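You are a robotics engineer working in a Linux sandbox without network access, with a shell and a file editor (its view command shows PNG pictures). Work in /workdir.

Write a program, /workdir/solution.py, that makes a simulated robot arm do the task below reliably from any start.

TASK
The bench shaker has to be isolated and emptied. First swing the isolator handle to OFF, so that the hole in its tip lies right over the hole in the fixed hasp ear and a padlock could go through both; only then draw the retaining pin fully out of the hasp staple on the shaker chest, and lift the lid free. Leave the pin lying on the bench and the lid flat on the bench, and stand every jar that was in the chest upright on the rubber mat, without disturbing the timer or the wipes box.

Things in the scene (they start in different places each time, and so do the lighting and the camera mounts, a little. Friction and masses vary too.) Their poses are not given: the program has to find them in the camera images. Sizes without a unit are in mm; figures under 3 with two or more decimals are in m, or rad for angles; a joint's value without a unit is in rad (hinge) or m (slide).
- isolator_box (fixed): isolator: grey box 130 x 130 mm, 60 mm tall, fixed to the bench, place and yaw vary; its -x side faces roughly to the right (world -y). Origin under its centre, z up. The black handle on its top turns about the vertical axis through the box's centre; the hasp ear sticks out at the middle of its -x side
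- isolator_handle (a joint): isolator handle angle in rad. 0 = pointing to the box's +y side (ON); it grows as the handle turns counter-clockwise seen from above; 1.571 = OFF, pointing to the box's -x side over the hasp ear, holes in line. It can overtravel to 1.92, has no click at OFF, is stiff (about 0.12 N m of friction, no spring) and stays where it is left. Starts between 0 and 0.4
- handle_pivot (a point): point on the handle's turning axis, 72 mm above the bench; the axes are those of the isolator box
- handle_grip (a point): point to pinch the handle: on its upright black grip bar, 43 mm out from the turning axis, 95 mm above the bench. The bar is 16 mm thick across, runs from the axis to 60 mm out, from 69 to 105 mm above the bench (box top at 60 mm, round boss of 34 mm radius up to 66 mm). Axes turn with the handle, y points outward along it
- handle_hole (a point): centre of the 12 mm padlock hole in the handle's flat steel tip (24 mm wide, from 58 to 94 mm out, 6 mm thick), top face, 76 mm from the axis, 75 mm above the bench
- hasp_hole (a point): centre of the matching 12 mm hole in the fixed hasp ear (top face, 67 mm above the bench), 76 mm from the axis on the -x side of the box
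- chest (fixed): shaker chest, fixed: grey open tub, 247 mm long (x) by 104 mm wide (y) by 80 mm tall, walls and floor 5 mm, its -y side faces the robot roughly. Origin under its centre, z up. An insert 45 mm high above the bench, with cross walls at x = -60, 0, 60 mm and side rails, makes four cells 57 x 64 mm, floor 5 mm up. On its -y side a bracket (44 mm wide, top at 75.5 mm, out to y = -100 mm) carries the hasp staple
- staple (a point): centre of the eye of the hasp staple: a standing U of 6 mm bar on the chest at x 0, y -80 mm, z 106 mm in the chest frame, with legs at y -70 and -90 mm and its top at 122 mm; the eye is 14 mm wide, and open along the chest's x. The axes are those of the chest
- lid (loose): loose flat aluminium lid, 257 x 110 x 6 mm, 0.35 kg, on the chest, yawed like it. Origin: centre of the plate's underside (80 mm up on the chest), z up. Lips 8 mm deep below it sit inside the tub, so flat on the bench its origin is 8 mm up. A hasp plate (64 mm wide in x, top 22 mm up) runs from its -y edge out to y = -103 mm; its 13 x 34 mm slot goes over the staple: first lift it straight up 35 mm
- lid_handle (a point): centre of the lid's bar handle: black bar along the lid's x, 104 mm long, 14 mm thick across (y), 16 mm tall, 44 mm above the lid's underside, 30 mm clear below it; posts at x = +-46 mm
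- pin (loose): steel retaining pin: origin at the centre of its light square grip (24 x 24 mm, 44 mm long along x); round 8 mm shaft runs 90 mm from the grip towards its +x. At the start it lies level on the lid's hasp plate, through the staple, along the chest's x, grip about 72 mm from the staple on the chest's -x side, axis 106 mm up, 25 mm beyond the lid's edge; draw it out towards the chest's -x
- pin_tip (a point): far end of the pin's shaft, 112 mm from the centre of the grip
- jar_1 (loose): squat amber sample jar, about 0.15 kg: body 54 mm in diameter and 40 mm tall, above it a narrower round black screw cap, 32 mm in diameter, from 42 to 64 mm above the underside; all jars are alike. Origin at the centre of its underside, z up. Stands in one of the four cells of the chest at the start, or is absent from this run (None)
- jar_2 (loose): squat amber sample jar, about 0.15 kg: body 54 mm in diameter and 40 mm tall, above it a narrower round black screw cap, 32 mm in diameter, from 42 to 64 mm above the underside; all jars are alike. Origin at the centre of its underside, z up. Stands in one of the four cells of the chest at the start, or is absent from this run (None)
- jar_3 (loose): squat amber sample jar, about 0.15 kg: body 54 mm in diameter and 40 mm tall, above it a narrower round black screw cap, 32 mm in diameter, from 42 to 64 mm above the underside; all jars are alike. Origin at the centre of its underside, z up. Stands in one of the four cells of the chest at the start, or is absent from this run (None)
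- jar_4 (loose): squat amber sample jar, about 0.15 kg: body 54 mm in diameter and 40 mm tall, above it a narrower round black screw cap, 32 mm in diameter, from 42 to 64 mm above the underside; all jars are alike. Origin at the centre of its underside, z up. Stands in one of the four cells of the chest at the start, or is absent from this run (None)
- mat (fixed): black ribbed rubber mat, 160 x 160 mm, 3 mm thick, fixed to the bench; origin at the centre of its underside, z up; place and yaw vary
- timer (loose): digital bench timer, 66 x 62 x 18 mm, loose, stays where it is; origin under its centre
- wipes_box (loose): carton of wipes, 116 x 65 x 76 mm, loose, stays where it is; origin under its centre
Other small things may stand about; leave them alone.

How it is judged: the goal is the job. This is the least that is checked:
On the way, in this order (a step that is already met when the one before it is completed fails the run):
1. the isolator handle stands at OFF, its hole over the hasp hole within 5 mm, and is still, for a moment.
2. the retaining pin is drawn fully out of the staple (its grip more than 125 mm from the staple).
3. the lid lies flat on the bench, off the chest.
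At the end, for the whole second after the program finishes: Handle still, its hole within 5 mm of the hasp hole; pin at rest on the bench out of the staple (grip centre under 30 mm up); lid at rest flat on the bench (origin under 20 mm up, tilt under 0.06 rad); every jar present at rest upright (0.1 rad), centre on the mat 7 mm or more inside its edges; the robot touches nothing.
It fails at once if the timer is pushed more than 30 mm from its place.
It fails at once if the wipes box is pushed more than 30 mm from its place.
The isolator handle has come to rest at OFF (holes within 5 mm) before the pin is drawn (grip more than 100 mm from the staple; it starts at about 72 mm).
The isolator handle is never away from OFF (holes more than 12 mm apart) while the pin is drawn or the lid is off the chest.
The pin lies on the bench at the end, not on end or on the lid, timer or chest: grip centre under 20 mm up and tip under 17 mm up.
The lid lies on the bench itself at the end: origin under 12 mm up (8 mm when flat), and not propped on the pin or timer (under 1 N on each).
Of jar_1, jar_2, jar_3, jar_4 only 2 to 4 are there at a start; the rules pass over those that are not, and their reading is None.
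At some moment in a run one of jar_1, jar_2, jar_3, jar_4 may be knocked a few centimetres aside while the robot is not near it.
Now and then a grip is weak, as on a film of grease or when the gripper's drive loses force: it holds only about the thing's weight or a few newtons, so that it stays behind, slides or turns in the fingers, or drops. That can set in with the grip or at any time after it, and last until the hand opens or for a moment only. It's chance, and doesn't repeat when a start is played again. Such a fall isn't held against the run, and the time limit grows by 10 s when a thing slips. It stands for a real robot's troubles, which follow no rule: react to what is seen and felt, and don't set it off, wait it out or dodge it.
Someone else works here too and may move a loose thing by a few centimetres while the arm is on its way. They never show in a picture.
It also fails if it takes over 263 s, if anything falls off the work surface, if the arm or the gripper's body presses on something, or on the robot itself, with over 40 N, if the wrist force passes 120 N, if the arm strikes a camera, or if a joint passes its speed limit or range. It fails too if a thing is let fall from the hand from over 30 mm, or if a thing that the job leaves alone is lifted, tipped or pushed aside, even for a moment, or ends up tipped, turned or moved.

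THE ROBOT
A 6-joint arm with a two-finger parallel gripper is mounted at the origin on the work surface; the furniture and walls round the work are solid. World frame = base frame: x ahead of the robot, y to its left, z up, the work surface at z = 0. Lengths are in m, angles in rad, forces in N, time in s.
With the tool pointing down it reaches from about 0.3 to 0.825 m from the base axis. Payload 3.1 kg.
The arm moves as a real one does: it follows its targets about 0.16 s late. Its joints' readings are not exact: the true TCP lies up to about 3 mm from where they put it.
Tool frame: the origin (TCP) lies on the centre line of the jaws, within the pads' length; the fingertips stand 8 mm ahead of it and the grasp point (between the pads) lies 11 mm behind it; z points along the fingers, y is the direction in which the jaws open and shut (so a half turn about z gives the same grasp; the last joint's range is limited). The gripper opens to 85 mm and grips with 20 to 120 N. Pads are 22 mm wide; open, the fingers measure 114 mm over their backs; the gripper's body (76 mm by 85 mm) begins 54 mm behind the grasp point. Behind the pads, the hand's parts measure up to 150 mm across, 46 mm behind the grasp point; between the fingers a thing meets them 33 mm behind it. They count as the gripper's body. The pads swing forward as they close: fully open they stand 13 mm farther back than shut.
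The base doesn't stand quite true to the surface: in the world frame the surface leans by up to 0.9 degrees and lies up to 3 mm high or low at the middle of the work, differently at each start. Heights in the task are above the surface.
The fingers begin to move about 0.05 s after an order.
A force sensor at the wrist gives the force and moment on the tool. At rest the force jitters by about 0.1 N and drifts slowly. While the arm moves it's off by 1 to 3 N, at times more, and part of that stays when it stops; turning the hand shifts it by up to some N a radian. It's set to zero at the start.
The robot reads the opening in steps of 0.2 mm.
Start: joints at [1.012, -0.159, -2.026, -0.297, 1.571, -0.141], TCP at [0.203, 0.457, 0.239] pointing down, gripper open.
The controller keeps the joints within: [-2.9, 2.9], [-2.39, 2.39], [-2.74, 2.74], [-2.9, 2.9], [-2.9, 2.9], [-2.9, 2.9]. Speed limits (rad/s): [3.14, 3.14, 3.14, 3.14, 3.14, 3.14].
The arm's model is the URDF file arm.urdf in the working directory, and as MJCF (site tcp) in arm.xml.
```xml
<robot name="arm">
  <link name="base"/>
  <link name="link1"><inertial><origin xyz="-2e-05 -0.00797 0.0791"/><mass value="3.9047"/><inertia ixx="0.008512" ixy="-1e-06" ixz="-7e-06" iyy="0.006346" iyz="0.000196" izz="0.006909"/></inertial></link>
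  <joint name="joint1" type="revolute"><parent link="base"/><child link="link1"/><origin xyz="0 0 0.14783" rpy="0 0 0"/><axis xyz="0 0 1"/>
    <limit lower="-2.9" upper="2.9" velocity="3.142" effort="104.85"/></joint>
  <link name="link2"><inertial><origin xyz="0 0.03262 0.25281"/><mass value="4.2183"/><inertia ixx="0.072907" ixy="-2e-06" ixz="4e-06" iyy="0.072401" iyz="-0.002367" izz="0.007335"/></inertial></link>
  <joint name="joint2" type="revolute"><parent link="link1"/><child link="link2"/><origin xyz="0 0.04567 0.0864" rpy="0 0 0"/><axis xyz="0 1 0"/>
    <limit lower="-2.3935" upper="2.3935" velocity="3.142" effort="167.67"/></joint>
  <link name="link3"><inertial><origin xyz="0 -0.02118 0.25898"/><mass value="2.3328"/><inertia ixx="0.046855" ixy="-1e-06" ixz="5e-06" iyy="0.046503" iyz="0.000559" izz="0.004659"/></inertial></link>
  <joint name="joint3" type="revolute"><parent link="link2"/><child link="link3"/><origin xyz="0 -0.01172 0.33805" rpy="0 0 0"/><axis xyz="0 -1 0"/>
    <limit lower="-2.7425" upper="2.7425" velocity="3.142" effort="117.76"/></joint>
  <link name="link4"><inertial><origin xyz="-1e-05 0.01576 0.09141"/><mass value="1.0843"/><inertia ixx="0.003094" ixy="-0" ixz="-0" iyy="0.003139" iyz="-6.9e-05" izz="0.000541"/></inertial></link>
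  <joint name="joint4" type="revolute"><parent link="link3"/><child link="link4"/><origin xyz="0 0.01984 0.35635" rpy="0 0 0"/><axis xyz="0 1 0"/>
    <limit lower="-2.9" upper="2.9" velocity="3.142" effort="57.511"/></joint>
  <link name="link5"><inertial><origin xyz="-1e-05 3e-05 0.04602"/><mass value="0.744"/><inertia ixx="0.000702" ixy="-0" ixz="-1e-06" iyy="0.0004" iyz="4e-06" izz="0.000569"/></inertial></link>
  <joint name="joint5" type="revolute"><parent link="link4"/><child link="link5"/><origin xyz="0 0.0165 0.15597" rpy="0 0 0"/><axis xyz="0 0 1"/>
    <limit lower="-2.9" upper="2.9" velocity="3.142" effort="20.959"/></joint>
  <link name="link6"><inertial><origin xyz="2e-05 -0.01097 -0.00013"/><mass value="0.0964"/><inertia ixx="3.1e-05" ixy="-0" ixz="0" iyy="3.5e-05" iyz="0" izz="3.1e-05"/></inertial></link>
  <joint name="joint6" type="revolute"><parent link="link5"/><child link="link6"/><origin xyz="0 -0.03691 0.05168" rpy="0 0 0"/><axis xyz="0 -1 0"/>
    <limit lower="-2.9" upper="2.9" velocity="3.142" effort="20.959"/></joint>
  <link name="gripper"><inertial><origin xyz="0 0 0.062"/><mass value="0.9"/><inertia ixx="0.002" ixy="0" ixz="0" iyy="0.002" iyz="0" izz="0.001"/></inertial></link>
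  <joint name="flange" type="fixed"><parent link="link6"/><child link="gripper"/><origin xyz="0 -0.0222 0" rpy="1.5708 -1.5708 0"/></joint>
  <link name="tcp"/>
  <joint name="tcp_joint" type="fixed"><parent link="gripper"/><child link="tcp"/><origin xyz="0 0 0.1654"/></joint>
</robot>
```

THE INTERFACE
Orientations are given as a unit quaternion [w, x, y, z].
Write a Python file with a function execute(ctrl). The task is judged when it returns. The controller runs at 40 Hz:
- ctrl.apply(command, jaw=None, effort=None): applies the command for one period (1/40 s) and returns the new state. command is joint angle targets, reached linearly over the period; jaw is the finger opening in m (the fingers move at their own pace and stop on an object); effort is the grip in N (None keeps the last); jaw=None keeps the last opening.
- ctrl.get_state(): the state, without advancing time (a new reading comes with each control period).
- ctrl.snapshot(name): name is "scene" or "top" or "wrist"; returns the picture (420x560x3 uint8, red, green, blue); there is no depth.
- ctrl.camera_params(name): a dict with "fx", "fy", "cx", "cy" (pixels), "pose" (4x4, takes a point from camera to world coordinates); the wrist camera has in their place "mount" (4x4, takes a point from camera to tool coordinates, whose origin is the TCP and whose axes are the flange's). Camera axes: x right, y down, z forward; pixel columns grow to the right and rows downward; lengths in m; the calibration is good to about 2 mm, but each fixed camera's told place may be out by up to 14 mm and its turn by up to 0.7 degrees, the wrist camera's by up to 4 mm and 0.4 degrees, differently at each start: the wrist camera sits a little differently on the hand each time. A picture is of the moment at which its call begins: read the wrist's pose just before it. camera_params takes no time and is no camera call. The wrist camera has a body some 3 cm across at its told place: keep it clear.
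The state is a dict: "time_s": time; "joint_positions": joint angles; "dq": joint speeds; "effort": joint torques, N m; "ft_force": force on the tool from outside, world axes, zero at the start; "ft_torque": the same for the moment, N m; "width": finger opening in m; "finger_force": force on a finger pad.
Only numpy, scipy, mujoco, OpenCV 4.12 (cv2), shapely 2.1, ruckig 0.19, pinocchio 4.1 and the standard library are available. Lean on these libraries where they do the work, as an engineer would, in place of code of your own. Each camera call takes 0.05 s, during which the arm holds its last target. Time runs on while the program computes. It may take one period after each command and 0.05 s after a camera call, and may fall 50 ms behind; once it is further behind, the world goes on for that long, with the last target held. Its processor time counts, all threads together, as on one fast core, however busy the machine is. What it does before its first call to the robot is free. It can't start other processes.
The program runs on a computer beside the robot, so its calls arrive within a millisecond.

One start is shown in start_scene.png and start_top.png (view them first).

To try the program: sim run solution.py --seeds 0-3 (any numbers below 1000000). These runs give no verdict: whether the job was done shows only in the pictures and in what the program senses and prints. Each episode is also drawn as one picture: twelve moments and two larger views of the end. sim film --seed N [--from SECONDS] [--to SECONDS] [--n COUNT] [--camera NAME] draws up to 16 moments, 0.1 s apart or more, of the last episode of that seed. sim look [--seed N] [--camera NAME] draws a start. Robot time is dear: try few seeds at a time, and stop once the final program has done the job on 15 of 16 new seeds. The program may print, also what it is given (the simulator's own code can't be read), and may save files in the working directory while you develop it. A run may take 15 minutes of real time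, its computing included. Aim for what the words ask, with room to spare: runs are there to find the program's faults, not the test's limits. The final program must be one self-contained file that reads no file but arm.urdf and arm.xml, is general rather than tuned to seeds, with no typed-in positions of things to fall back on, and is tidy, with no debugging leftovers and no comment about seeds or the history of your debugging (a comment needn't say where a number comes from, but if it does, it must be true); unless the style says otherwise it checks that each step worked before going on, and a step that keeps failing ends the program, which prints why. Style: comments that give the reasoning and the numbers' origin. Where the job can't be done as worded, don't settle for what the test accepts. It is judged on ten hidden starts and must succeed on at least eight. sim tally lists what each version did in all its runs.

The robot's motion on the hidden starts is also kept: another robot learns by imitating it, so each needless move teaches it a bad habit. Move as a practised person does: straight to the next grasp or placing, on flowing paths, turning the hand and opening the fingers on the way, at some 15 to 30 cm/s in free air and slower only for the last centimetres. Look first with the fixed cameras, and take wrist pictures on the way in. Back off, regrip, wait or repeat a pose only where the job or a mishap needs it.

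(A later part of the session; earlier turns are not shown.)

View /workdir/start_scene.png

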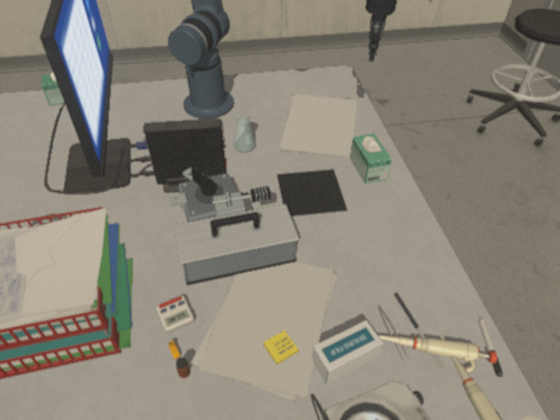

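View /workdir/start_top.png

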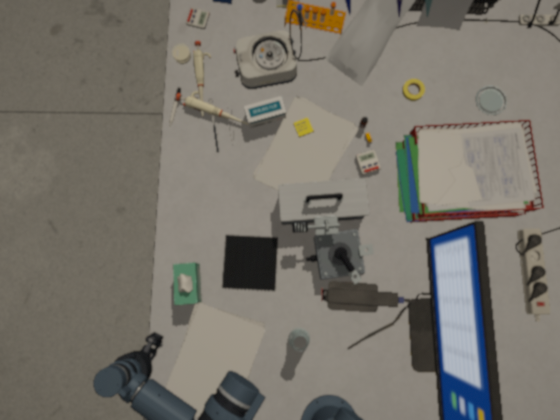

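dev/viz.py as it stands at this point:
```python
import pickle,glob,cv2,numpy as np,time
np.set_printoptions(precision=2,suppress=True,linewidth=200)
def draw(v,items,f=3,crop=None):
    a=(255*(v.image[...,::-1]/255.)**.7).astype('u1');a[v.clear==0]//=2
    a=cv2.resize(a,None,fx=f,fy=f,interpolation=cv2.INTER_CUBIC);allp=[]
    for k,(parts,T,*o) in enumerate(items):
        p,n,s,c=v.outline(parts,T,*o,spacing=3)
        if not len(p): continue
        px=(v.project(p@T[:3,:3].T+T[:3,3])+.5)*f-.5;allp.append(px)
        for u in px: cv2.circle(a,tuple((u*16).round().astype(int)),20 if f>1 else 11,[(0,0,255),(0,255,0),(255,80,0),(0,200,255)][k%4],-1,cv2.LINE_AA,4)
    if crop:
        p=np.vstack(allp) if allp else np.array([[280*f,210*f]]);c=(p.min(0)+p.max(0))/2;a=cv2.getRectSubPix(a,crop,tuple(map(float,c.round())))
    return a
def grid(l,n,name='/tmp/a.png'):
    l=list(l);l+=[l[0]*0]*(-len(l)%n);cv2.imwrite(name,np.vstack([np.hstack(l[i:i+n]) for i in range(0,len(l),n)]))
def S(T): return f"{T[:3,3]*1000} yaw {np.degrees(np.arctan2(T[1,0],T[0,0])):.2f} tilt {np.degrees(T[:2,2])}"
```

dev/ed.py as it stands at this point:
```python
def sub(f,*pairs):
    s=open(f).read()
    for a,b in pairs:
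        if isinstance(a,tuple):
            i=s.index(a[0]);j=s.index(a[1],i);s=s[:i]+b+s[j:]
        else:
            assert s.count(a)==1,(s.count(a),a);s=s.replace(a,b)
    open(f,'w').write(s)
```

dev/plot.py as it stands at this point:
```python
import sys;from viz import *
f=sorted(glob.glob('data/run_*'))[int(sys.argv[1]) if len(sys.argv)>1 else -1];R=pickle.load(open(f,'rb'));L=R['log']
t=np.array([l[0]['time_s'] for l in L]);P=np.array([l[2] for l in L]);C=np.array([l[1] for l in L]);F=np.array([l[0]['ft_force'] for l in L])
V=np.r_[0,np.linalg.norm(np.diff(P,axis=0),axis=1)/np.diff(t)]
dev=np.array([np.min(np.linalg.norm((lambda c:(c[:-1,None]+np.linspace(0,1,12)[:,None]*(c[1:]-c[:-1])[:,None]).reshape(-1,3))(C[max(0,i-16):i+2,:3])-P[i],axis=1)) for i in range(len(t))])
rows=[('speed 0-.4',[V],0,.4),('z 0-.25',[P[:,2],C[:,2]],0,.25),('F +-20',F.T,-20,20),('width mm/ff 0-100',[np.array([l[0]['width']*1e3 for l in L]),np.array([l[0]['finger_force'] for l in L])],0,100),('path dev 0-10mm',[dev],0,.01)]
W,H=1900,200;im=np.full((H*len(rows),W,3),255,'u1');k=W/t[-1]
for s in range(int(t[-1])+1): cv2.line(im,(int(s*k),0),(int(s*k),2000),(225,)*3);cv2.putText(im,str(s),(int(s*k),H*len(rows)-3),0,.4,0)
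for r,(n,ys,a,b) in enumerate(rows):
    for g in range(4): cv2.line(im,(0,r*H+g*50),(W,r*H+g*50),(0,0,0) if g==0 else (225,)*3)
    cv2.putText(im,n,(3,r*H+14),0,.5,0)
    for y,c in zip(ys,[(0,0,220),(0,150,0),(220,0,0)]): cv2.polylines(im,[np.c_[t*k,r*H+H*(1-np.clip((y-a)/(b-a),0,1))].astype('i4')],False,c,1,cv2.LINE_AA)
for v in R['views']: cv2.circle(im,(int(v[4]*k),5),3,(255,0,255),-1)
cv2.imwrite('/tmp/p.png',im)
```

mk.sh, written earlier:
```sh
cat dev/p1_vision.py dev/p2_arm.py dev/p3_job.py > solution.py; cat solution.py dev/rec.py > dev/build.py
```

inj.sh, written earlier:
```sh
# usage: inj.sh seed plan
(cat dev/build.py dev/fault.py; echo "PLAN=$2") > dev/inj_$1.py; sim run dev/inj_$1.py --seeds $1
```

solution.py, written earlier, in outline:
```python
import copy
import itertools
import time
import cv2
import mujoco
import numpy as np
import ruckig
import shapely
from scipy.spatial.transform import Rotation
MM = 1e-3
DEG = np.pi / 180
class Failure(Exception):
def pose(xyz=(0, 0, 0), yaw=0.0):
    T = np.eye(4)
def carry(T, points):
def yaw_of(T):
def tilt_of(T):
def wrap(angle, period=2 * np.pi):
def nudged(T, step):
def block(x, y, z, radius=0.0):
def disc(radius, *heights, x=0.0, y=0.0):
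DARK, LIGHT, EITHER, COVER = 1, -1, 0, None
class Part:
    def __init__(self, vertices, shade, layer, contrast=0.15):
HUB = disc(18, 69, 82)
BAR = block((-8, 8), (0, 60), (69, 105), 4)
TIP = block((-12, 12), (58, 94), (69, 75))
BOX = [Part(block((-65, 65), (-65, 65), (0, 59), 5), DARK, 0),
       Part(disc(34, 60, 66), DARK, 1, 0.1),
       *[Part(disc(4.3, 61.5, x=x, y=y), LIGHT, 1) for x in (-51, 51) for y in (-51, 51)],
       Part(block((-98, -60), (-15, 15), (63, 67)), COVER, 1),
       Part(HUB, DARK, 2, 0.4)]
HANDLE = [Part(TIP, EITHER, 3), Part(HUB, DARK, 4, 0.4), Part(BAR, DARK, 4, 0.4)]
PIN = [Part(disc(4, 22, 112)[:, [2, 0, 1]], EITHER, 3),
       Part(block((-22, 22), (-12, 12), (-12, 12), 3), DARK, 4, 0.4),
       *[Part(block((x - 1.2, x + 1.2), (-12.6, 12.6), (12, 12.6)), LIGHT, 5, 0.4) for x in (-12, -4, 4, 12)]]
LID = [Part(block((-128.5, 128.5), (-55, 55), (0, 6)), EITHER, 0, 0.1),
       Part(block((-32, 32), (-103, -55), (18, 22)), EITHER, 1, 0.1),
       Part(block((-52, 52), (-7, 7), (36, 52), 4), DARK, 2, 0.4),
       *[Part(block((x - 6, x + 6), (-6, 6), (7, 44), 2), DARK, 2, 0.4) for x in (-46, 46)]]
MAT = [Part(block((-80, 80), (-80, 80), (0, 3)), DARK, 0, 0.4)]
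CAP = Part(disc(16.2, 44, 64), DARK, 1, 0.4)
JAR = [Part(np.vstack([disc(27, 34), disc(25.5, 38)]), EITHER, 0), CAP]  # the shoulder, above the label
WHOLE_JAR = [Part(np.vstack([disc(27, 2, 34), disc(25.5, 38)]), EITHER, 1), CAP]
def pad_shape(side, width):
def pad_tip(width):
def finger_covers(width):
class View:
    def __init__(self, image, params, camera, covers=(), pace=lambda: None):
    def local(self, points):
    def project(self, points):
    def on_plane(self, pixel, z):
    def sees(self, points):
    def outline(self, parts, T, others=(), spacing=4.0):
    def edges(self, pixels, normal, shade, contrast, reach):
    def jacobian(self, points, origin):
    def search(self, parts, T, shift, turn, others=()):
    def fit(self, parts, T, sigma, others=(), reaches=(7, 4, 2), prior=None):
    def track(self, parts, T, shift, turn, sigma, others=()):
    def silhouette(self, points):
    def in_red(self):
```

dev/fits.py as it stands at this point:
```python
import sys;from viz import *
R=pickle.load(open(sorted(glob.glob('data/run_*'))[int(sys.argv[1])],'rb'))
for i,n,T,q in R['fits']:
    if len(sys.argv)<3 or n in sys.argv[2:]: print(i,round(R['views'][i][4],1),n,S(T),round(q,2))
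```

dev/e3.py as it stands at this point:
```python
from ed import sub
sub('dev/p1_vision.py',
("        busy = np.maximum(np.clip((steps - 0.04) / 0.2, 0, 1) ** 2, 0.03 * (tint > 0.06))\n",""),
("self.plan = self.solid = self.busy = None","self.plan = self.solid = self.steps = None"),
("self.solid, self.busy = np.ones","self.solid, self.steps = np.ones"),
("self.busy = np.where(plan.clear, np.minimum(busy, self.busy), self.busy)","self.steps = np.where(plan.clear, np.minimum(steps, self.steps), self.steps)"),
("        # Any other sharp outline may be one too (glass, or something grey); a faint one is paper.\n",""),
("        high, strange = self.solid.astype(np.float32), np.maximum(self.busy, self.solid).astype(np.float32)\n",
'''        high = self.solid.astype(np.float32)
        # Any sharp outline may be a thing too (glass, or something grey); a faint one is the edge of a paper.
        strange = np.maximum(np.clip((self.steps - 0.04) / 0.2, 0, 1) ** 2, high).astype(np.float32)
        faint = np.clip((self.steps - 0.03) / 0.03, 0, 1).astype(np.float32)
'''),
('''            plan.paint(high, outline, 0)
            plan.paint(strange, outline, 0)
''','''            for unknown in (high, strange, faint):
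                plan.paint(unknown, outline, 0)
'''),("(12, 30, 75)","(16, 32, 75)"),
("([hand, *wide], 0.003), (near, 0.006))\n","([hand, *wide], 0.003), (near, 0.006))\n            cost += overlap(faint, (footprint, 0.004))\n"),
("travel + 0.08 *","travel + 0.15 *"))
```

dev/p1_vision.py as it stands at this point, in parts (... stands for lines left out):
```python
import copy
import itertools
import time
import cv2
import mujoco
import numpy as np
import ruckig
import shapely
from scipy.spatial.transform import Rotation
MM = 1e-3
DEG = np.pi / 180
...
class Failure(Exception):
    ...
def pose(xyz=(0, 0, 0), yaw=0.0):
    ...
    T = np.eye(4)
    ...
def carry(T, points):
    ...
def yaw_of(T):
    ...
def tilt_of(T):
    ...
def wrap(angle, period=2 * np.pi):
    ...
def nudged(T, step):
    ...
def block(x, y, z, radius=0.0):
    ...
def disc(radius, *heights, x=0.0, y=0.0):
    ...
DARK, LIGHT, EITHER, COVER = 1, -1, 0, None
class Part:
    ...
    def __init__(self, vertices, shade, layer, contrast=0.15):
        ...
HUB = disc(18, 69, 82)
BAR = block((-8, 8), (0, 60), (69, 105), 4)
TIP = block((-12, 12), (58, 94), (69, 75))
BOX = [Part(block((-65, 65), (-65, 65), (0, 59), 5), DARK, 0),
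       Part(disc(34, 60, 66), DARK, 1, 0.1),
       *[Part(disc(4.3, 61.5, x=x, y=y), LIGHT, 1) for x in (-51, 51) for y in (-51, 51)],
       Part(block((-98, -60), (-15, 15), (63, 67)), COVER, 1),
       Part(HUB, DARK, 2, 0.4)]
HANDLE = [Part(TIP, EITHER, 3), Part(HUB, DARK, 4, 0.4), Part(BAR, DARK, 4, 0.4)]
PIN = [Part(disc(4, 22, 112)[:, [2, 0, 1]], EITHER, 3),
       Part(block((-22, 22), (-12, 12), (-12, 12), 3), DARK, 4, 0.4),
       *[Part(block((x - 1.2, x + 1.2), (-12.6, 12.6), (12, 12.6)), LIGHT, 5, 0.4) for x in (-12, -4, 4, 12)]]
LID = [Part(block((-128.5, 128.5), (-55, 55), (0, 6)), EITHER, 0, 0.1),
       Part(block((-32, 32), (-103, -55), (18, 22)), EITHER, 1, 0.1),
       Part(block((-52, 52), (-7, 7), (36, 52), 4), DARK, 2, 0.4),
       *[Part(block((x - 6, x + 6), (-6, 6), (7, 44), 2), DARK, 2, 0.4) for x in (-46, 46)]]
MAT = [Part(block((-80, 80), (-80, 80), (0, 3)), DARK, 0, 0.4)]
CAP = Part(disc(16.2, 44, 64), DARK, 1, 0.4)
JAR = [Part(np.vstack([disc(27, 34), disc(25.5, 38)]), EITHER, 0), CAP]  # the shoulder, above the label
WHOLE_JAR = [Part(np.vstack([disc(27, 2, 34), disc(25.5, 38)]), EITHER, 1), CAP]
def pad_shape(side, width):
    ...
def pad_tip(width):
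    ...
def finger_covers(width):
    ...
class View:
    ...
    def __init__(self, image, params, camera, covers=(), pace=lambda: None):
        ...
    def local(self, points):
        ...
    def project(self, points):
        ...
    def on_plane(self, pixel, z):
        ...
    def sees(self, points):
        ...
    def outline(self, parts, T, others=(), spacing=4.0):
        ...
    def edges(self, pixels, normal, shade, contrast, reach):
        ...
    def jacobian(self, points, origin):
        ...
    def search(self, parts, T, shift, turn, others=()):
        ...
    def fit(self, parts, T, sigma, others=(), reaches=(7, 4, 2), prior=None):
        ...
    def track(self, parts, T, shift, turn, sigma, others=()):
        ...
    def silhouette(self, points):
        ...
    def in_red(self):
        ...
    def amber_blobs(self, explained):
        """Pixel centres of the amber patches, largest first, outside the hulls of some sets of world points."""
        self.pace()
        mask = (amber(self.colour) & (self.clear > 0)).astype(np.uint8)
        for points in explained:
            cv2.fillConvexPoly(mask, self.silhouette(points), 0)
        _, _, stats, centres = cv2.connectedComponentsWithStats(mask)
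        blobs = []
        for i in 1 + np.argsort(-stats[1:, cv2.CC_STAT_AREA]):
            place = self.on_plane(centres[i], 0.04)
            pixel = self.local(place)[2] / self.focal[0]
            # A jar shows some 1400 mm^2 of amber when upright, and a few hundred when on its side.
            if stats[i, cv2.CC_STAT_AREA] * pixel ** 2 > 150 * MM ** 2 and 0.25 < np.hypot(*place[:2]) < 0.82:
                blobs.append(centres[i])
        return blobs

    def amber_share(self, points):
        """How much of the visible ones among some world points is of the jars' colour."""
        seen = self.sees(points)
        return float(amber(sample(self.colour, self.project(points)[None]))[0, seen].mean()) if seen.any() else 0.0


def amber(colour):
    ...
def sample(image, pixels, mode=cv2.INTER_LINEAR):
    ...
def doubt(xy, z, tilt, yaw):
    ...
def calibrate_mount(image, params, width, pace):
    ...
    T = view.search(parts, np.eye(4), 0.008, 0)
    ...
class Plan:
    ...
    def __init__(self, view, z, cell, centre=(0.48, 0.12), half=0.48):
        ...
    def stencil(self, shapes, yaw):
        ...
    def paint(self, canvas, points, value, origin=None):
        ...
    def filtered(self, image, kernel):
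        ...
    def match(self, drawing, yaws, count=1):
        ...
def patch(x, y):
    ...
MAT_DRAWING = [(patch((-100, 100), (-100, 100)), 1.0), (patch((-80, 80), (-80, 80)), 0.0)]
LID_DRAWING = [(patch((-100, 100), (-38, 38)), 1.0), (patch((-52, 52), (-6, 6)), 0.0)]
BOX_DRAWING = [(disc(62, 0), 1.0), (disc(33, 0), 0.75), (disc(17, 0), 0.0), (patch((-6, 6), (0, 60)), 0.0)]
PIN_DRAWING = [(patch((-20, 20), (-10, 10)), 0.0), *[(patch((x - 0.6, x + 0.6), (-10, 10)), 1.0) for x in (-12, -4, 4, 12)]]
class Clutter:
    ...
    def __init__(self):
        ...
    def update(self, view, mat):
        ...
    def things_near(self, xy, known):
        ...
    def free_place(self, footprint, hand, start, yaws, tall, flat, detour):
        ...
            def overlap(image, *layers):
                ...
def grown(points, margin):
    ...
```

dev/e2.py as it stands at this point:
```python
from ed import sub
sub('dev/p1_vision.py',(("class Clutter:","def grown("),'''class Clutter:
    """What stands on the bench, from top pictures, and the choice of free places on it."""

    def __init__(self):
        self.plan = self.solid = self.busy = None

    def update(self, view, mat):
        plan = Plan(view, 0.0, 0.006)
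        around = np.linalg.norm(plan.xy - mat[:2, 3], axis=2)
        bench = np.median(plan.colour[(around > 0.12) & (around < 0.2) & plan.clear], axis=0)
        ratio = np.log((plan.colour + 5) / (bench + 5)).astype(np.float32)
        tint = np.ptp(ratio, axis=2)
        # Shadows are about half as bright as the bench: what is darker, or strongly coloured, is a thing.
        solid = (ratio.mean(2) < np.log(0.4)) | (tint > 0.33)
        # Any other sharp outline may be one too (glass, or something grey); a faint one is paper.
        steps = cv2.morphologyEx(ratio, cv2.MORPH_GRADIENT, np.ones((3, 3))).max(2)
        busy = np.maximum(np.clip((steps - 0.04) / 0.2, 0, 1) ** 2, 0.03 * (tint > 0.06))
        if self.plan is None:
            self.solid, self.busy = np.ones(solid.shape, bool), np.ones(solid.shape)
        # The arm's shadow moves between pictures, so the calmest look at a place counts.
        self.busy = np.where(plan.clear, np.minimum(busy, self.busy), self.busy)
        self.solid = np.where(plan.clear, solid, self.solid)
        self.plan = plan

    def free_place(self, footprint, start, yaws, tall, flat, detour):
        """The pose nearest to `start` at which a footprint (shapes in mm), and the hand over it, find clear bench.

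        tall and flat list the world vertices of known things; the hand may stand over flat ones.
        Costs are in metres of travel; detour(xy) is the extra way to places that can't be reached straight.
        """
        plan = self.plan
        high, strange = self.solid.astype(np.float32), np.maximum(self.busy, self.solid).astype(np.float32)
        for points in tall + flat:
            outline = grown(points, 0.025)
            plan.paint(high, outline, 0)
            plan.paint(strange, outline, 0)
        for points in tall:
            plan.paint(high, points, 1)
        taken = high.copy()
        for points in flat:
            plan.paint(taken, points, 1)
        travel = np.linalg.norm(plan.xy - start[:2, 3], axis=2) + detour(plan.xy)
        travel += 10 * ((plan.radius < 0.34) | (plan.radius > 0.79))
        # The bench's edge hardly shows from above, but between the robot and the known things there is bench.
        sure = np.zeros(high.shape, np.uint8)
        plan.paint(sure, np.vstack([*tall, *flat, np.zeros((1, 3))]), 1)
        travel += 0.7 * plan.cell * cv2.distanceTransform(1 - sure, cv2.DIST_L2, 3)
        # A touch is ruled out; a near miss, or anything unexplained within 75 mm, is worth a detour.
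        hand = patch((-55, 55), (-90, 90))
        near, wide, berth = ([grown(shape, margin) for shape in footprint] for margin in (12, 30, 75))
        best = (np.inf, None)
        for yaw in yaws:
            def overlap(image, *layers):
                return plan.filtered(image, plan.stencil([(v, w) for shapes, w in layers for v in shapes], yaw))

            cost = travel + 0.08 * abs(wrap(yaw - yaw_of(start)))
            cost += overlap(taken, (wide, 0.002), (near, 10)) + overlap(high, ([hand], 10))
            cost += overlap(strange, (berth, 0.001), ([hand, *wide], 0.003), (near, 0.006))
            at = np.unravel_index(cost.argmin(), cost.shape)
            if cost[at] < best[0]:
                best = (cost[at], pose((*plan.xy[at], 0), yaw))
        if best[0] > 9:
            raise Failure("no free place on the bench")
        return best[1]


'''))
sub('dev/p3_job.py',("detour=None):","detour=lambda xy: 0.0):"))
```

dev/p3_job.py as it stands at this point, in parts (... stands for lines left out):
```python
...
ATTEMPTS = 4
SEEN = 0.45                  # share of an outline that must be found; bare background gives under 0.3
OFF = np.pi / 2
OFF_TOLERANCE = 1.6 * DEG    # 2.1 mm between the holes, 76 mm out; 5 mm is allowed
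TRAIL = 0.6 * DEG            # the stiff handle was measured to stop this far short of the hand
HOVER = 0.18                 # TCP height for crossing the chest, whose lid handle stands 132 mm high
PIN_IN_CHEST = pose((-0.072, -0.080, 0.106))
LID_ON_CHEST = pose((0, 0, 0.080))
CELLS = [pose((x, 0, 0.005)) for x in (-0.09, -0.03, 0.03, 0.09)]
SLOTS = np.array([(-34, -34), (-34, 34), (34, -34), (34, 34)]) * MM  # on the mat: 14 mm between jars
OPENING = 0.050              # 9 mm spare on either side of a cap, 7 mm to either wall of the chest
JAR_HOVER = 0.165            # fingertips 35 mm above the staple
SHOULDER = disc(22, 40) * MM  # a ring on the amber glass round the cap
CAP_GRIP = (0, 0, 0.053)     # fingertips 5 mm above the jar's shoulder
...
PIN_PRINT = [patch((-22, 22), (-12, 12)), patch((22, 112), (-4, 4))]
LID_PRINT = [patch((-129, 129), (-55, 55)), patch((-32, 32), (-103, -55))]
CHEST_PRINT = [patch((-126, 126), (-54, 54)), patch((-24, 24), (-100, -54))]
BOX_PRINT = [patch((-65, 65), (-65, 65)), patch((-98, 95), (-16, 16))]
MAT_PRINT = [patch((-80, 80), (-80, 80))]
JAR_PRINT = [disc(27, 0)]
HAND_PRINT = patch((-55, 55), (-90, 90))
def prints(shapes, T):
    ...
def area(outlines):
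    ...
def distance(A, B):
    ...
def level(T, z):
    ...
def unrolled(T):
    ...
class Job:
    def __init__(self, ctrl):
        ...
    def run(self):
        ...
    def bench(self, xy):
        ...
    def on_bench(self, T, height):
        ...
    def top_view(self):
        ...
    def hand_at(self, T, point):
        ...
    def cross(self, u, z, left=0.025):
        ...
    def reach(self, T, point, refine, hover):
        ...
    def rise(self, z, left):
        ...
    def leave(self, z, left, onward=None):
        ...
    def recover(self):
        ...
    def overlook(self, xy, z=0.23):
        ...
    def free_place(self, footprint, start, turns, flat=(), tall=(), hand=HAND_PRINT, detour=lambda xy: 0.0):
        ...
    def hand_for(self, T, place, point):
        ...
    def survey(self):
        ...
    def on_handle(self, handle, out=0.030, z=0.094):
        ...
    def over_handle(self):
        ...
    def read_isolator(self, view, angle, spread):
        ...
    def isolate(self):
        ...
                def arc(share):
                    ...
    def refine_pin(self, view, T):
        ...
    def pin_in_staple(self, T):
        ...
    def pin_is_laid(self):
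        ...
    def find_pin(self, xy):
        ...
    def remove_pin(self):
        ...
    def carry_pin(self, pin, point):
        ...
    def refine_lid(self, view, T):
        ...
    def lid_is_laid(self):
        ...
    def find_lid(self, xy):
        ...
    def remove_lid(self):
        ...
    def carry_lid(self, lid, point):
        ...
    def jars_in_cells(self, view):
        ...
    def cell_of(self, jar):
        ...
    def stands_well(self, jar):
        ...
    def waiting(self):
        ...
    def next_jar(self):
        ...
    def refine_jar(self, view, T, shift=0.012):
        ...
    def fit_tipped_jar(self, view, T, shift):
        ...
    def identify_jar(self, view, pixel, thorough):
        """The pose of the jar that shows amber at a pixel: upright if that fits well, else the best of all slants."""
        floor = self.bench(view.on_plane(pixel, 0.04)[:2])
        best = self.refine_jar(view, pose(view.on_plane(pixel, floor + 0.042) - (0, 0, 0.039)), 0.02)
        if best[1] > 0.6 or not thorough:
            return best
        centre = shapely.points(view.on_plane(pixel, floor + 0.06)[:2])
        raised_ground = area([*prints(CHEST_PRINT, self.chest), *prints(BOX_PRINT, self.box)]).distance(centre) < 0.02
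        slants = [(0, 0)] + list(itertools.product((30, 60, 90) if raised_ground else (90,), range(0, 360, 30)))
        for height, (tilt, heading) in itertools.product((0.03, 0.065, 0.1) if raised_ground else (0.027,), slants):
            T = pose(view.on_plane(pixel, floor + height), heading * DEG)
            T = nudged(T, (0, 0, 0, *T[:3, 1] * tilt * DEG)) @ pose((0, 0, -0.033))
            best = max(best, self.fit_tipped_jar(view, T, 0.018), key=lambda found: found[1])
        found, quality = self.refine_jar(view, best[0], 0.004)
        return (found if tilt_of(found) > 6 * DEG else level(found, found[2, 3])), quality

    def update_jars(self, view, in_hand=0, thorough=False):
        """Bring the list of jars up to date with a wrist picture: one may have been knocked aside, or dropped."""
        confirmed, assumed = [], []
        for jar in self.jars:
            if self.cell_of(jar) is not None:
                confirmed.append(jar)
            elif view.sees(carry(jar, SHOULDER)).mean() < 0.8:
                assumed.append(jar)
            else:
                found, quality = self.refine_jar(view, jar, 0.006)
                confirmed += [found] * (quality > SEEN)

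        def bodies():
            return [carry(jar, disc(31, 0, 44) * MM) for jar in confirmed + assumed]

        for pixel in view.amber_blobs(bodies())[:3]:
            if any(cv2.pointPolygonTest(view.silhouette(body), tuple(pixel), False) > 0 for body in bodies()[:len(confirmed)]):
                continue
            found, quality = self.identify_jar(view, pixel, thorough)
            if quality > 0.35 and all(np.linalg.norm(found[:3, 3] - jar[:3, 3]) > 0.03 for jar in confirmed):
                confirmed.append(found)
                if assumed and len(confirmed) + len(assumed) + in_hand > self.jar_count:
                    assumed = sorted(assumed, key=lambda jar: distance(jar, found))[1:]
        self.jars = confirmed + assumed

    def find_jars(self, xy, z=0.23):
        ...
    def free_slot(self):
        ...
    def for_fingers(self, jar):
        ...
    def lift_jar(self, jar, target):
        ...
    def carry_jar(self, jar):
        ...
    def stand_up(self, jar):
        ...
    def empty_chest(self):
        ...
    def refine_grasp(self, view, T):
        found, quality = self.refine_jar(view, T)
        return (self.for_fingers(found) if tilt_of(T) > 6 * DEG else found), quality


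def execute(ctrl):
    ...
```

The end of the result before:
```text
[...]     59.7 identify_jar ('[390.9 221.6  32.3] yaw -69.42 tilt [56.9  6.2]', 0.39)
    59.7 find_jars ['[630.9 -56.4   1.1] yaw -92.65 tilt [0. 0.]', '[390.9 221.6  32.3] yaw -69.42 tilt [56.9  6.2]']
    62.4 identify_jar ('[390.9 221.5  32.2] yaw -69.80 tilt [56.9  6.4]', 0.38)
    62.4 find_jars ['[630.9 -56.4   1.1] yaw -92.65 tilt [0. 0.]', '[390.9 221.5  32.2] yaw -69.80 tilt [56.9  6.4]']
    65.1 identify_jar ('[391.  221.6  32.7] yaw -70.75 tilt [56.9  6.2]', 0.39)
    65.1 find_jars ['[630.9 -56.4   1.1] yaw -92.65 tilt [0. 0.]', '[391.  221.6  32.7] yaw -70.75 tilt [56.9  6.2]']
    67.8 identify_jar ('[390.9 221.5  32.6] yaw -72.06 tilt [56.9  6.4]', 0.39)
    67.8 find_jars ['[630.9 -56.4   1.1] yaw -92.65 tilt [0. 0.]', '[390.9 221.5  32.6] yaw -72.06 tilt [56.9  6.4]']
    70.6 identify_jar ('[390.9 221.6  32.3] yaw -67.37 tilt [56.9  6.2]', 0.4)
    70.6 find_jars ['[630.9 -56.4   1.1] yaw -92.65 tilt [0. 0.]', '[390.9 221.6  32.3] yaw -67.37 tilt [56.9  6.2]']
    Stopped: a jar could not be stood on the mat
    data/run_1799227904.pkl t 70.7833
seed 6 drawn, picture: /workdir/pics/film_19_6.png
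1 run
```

```bash
cd /workdir; cat > dev/t6.py <<'E'
from viz import *
from build import *
import sys
R=pickle.load(open(sorted(glob.glob('data/run_*'))[int(sys.argv[1])],'rb'));o=[]
for im,p,c,cl,t in R['views']:
    if float(sys.argv[2])<t<float(sys.argv[3]) and p['fx']<400:
        a=(255*(im[...,::-1]/255.)**.7).astype('u1');cv2.putText(a,f'{t:.1f}',(5,20),0,.6,(0,0,255));o.append(a)
grid(o[:12],3)
E
python dev/t6.py -1 25 46.5
```

View /tmp/a.png

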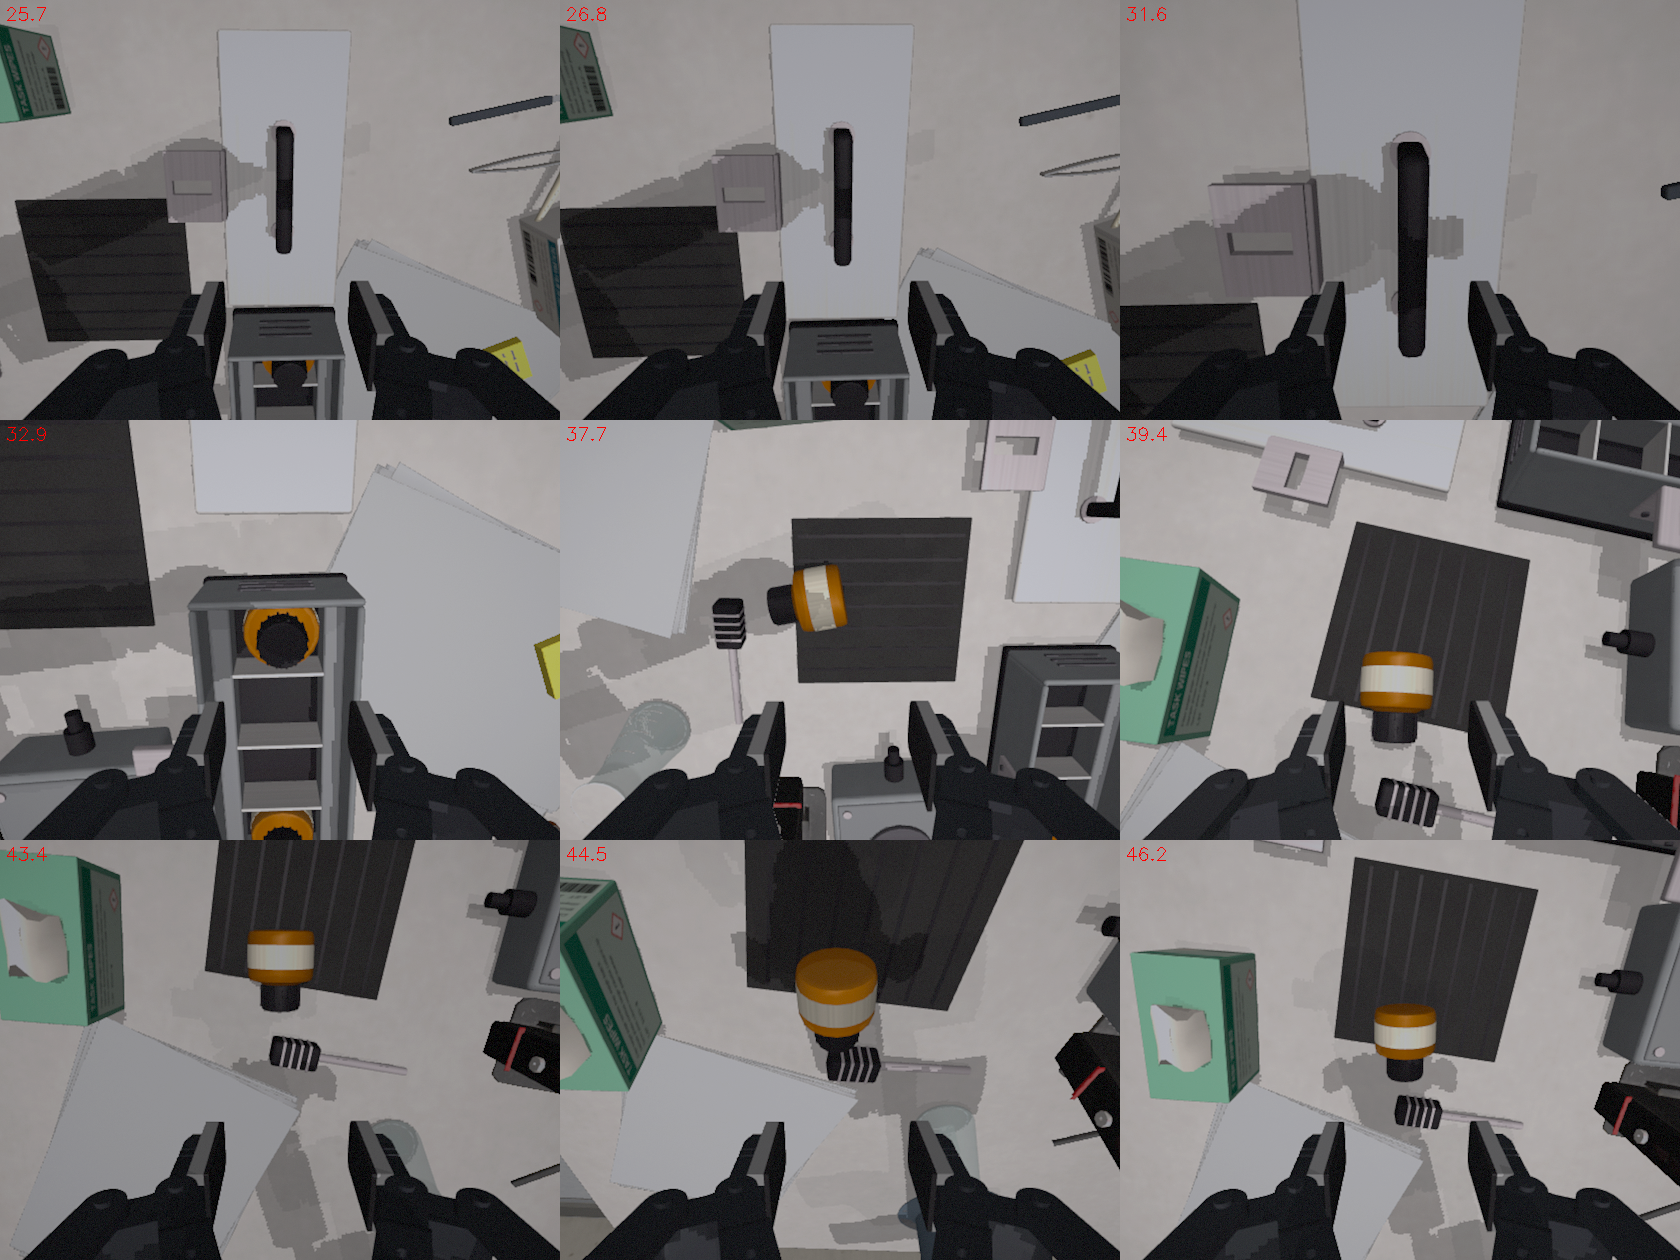

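```bash
cd /workdir; cat > dev/e6.py <<'E'
from ed import sub
sub('dev/p1_vision.py',
(("        _, _, stats, centres = cv2.conn","    def amber_share"),'''        # A jar on its side shows two bands of amber with its 22 mm label between them: join those.
        reach = int(0.013 * self.focal[0] / (self.camera[2, 3] - 0.04))
        count, labels = cv2.connectedComponents(cv2.dilate(cv2.erode(mask, np.ones((2, 2))), np.ones((2 * reach + 1,) * 2)))
        rows, columns = np.nonzero(mask)
        blobs = []
        for label in range(1, count):
            pixels = np.c_[columns, rows][labels[rows, columns] == label]
            place = self.on_plane(pixels.mean(0), 0.04)
            size = len(pixels) * (self.local(place)[2] / self.focal[0]) ** 2
            # An upright jar shows some 1400 mm^2 of amber.
            if size > 200 * MM ** 2 and 0.25 < np.hypot(*place[:2]) < 0.82:
                blobs.append((size, pixels.mean(0)))
        return [centre for _, centre in sorted(blobs, key=lambda blob: -blob[0])]

'''))
sub('dev/p3_job.py',
("@ pose((0, 0, -0.033))","@ pose((0, 0, -0.021 if tilt == 90 else -0.03))"),
("self.fit_tipped_jar(view, T, 0.018)","self.fit_tipped_jar(view, T, 0.014)"),
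("if quality > 0.35 and all","if quality > 0.4 and all"),
("        for pixel in view.amber_blobs(bodies())[:3]:\n            if any(cv2.pointPolygonTest(view.silhouette(body), tuple(pixel), False) > 0 for body in bodies()[:len(confirmed)]):\n                continue\n",
 "        tried = []\n        for _ in CELLS:\n            blobs = [b for b in view.amber_blobs(bodies()) if all(np.linalg.norm(b - t) > 3 for t in tried)]\n            if not blobs:\n                break\n            pixel = blobs[0]\n            tried.append(pixel)\n"),
("        found, quality = self.refine_jar(view, T)\n        return (self.for","        found, quality = self.refine_jar(view, T, 0.012 if self.cell_of(T) is not None else 0.025)\n        return (self.for"),
)
E
python dev/e6.py; sh dev/mk.sh; cat > dev/t7.py <<'E'
from viz import *
import sys;sys.path.insert(0,'.')
from solution import *
R=pickle.load(open(sorted(glob.glob('data/run_*'))[int(sys.argv[1])],'rb'));o=[]
j=Job.__new__(Job);last=lambda n,k=-1:[f[2] for f in R['fits'] if f[1]==n][k]
j.mat=last('MAT');j.box=last('BOX');L=last('LID',2);j.chest=level(L,L[2,3]-.08);j.heights=[j.mat[:3,3],j.box[:3,3],j.chest[:3,3]]
for im,p,c,cl,t in R['views']:
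    if float(sys.argv[2])<t<float(sys.argv[3]) and p['fx']<400:
        v=View(im,p,c);v.clear=cl;j.jars=[];j.jar_count=4;t0=time.time();j.update_jars(v,thorough=True)
        print(round(t,1),[(carry(x,(0,0,.03))*1e3,x[:3,2],round(j.refine_jar(v,x)[1],2)) for x in j.jars],round(time.time()-t0,2));o.append(draw(v,[(WHOLE_JAR,x) for x in j.jars],1))
grid(o[:9],3)
E
python dev/t7.py -1 32 49
```

```text
32.9 [(array([630.94, -60.4 ,  30.71]), array([ 0., -0.,  1.]), 0.82), (array([641.15, 124.42,  30.83]), array([0., 0., 1.]), 0.75)] 0.09
37.7 [(array([401.29, 221.61,  35.51]), array([-0.99, -0.12,  0.03]), 0.86)] 0.2
39.4 [(array([401.37, 221.86,  34.06]), array([-0.99, -0.12,  0.04]), 0.73)] 0.23
43.4 [(array([401.21, 222.01,  31.18]), array([-0.99, -0.12, -0.07]), 0.93)] 0.2
44.5 [] 0.19
46.2 [(array([399.26, 222.49,  28.29]), array([-0.99, -0.12, -0.06]), 0.88)] 0.21
47.2 [] 0.23
48.9 [(array([399.38, 222.49,  28.82]), array([-0.99, -0.11, -0.06]), 0.91)] 0.21
```

```bash
cd /workdir; sh dev/inj.sh 6 "[(32,1.6,.3,3)]" > /tmp/i6 & sh dev/inj.sh 7 "[(24,.45,.3,3),(14,1.05,.3,3),(32,1.0,.3,3)]" > /tmp/i7; wait; cat /tmp/i6 /tmp/i7
```

```text
seed 6: ran (50.11 s, 0.18 s of it while the program computed)
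  peaks (forces smoothed over 0.04 s; joint_speed as a share of its limit): {'wrist_N': 14.63, 'joint_speed': 0.65}; upsets: ['jar_1 knocked at 19.1 s']
  printed:
    7.2 isolate 89.97
    12.8 remove_pin [324.3 197.4  16.8] yaw -92.03 tilt [ 0.4 -4.5]
    20.4 remove_lid ('[641.4 330.    5.2] yaw -92.51 tilt [ 1.4 -0.1]', 2)
    24.4 INJECT 32 [0.506 0.2   0.15 ]
    25.3 recover [0.431 0.241 0.124]
    26.4 identify_jar ('[431.1 224.1  33.4] yaw -160.48 tilt [-56.6  -8.5]', 0.88)
    26.4 find_jars ['[631.  -56.4   1.1] yaw -92.63 tilt [0. 0.]', '[431.1 224.1  33.4] yaw -160.48 tilt [-56.6  -8.5]']
    34.8 identify_jar ('[263.8 248.1   6.1] yaw -0.00 tilt [0. 0.]', 0.87)
    34.8 find_jars ['[631.  -56.4   1.1] yaw -92.63 tilt [0. 0.]', '[263.8 248.1   6.1] yaw -0.00 tilt [0. 0.]']
    48.6 find_jars ['[431.7 240.3   4.2] yaw -0.00 tilt [ 0. -0.]', '[427.6 174.2   3.1] yaw 0.00 tilt [0. 0.]']
    48.6 empty_chest [[-33.0, 33.0, 4.0], [-35.0, -33.0, 3.0]]
    Done: isolator OFF, pin and lid on the bench, 2 jars on the mat.
    data/run_1799228068.pkl t 48.7333
seed 6 drawn, picture: /workdir/pics/film_21_6.png
1 run
seed 7: stopped at 44.46 s: the arm or the gripper's body pressed on something with over 40 N (arm wrist1 on erlenmeyer_flask_near4_c12) (44.46 s, 2.16 s of it while the program computed)
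  peaks (forces smoothed over 0.04 s; joint_speed as a share of its limit): {'wrist_N': 33.8, 'joint_speed': 0.46}; upsets: ['jar_2 knocked at 29.2 s']
  printed:
    7.2 isolate 89.99
    10.2 INJECT 24 [0.565 0.15  0.104]
    11.0 recover [0.555 0.232 0.101]
    12.2 find_pin [564.3 173.2  90.4] yaw -93.79 tilt [ 0.7 11.3]
    16.5 recover [0.572 0.179 0.095]
    18.1 find_pin [581.6 204.5  13.9] yaw -95.87 tilt [-0.5 -5.2]
    18.1 remove_pin [581.6 204.5  13.9] yaw -95.87 tilt [-0.5 -5.2]
    22.0 recover [0.635 0.056 0.167]
    22.8 find_lid [632.7  56.7  75. ] yaw -95.26 tilt [ 0.9 -0.7]
    26.7 INJECT 14 [0.636 0.084 0.173]
    27.6 recover [0.643 0.252 0.17 ]
    28.5 find_lid [637.2 106.3  72.2] yaw -90.14 tilt [ 2.7 26.5]
    36.2 remove_lid ('[641.2 348.3   8.6] yaw -64.08 tilt [-0.1  0.9]', 3)
    40.0 INJECT 32 [0.631 0.091 0.147]
    41.0 recover [0.509 0.174 0.149]
    42.0 identify_jar ('[577.6 131.5  33.1] yaw 61.14 tilt [-57.2  -0.4]', 0.58)
    42.0 find_jars ['[631.6  26.7   0.8] yaw -95.78 tilt [0. 0.]', '[625.6 -33.    0.8] yaw -95.78 tilt [0. 0.]', '[577.6 131.5  33.1] yaw 61.14 tilt [-57.2  -0.4]']
seed 7 drawn, picture: /workdir/pics/film_20_7.png
1 run
```

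```bash
cd /workdir; sim film --seed 7 --from 10 --to 28 --n 16; sim film --seed 7 --from 28 --to 44.4 --n 16; ls -t pics | head -2
```

```text
picture: /workdir/pics/part_0_7.png
picture: /workdir/pics/part_1_7.png
part_1_7.png
part_0_7.png
```

View /workdir/pics/part_0_7.png

View /workdir/pics/part_1_7.png

```bash
cd /workdir; ls -l data/run_* | tail -3; python dev/plot.py -1
```

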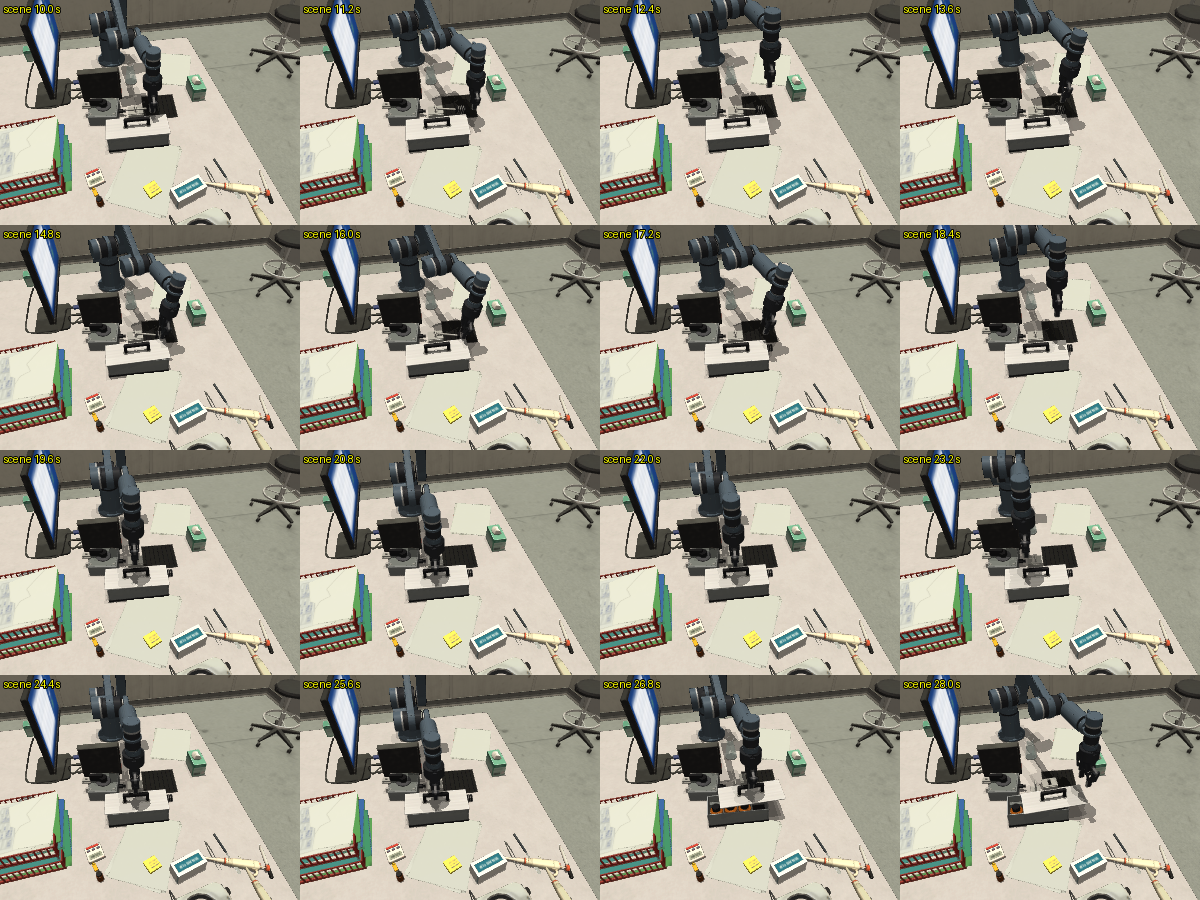

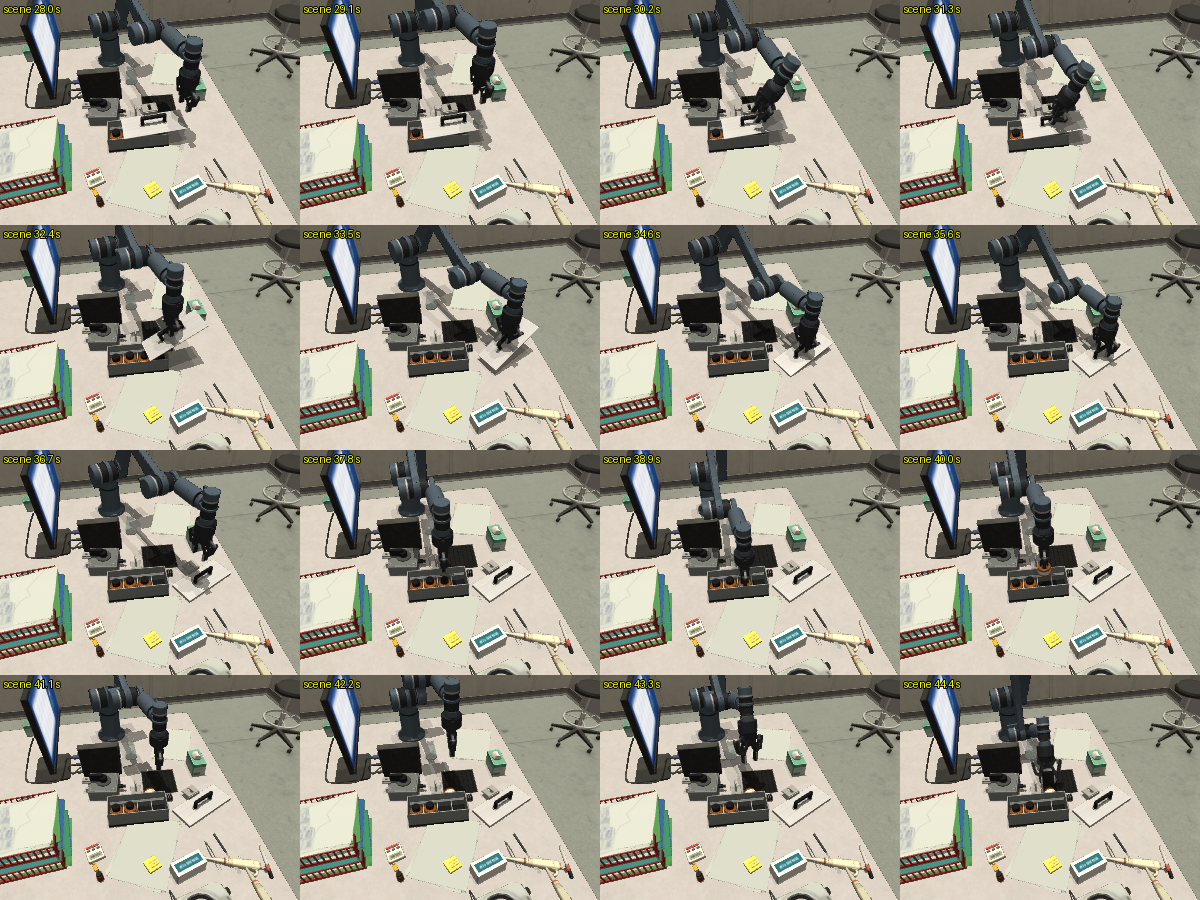

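```text
-rw-r--r-- 1 agent agent 24509069 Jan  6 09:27 data/run_1799227625.pkl
-rw-r--r-- 1 agent agent 52259311 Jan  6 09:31 data/run_1799227904.pkl
-rw-r--r-- 1 agent agent 24530668 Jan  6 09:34 data/run_1799228068.pkl
```

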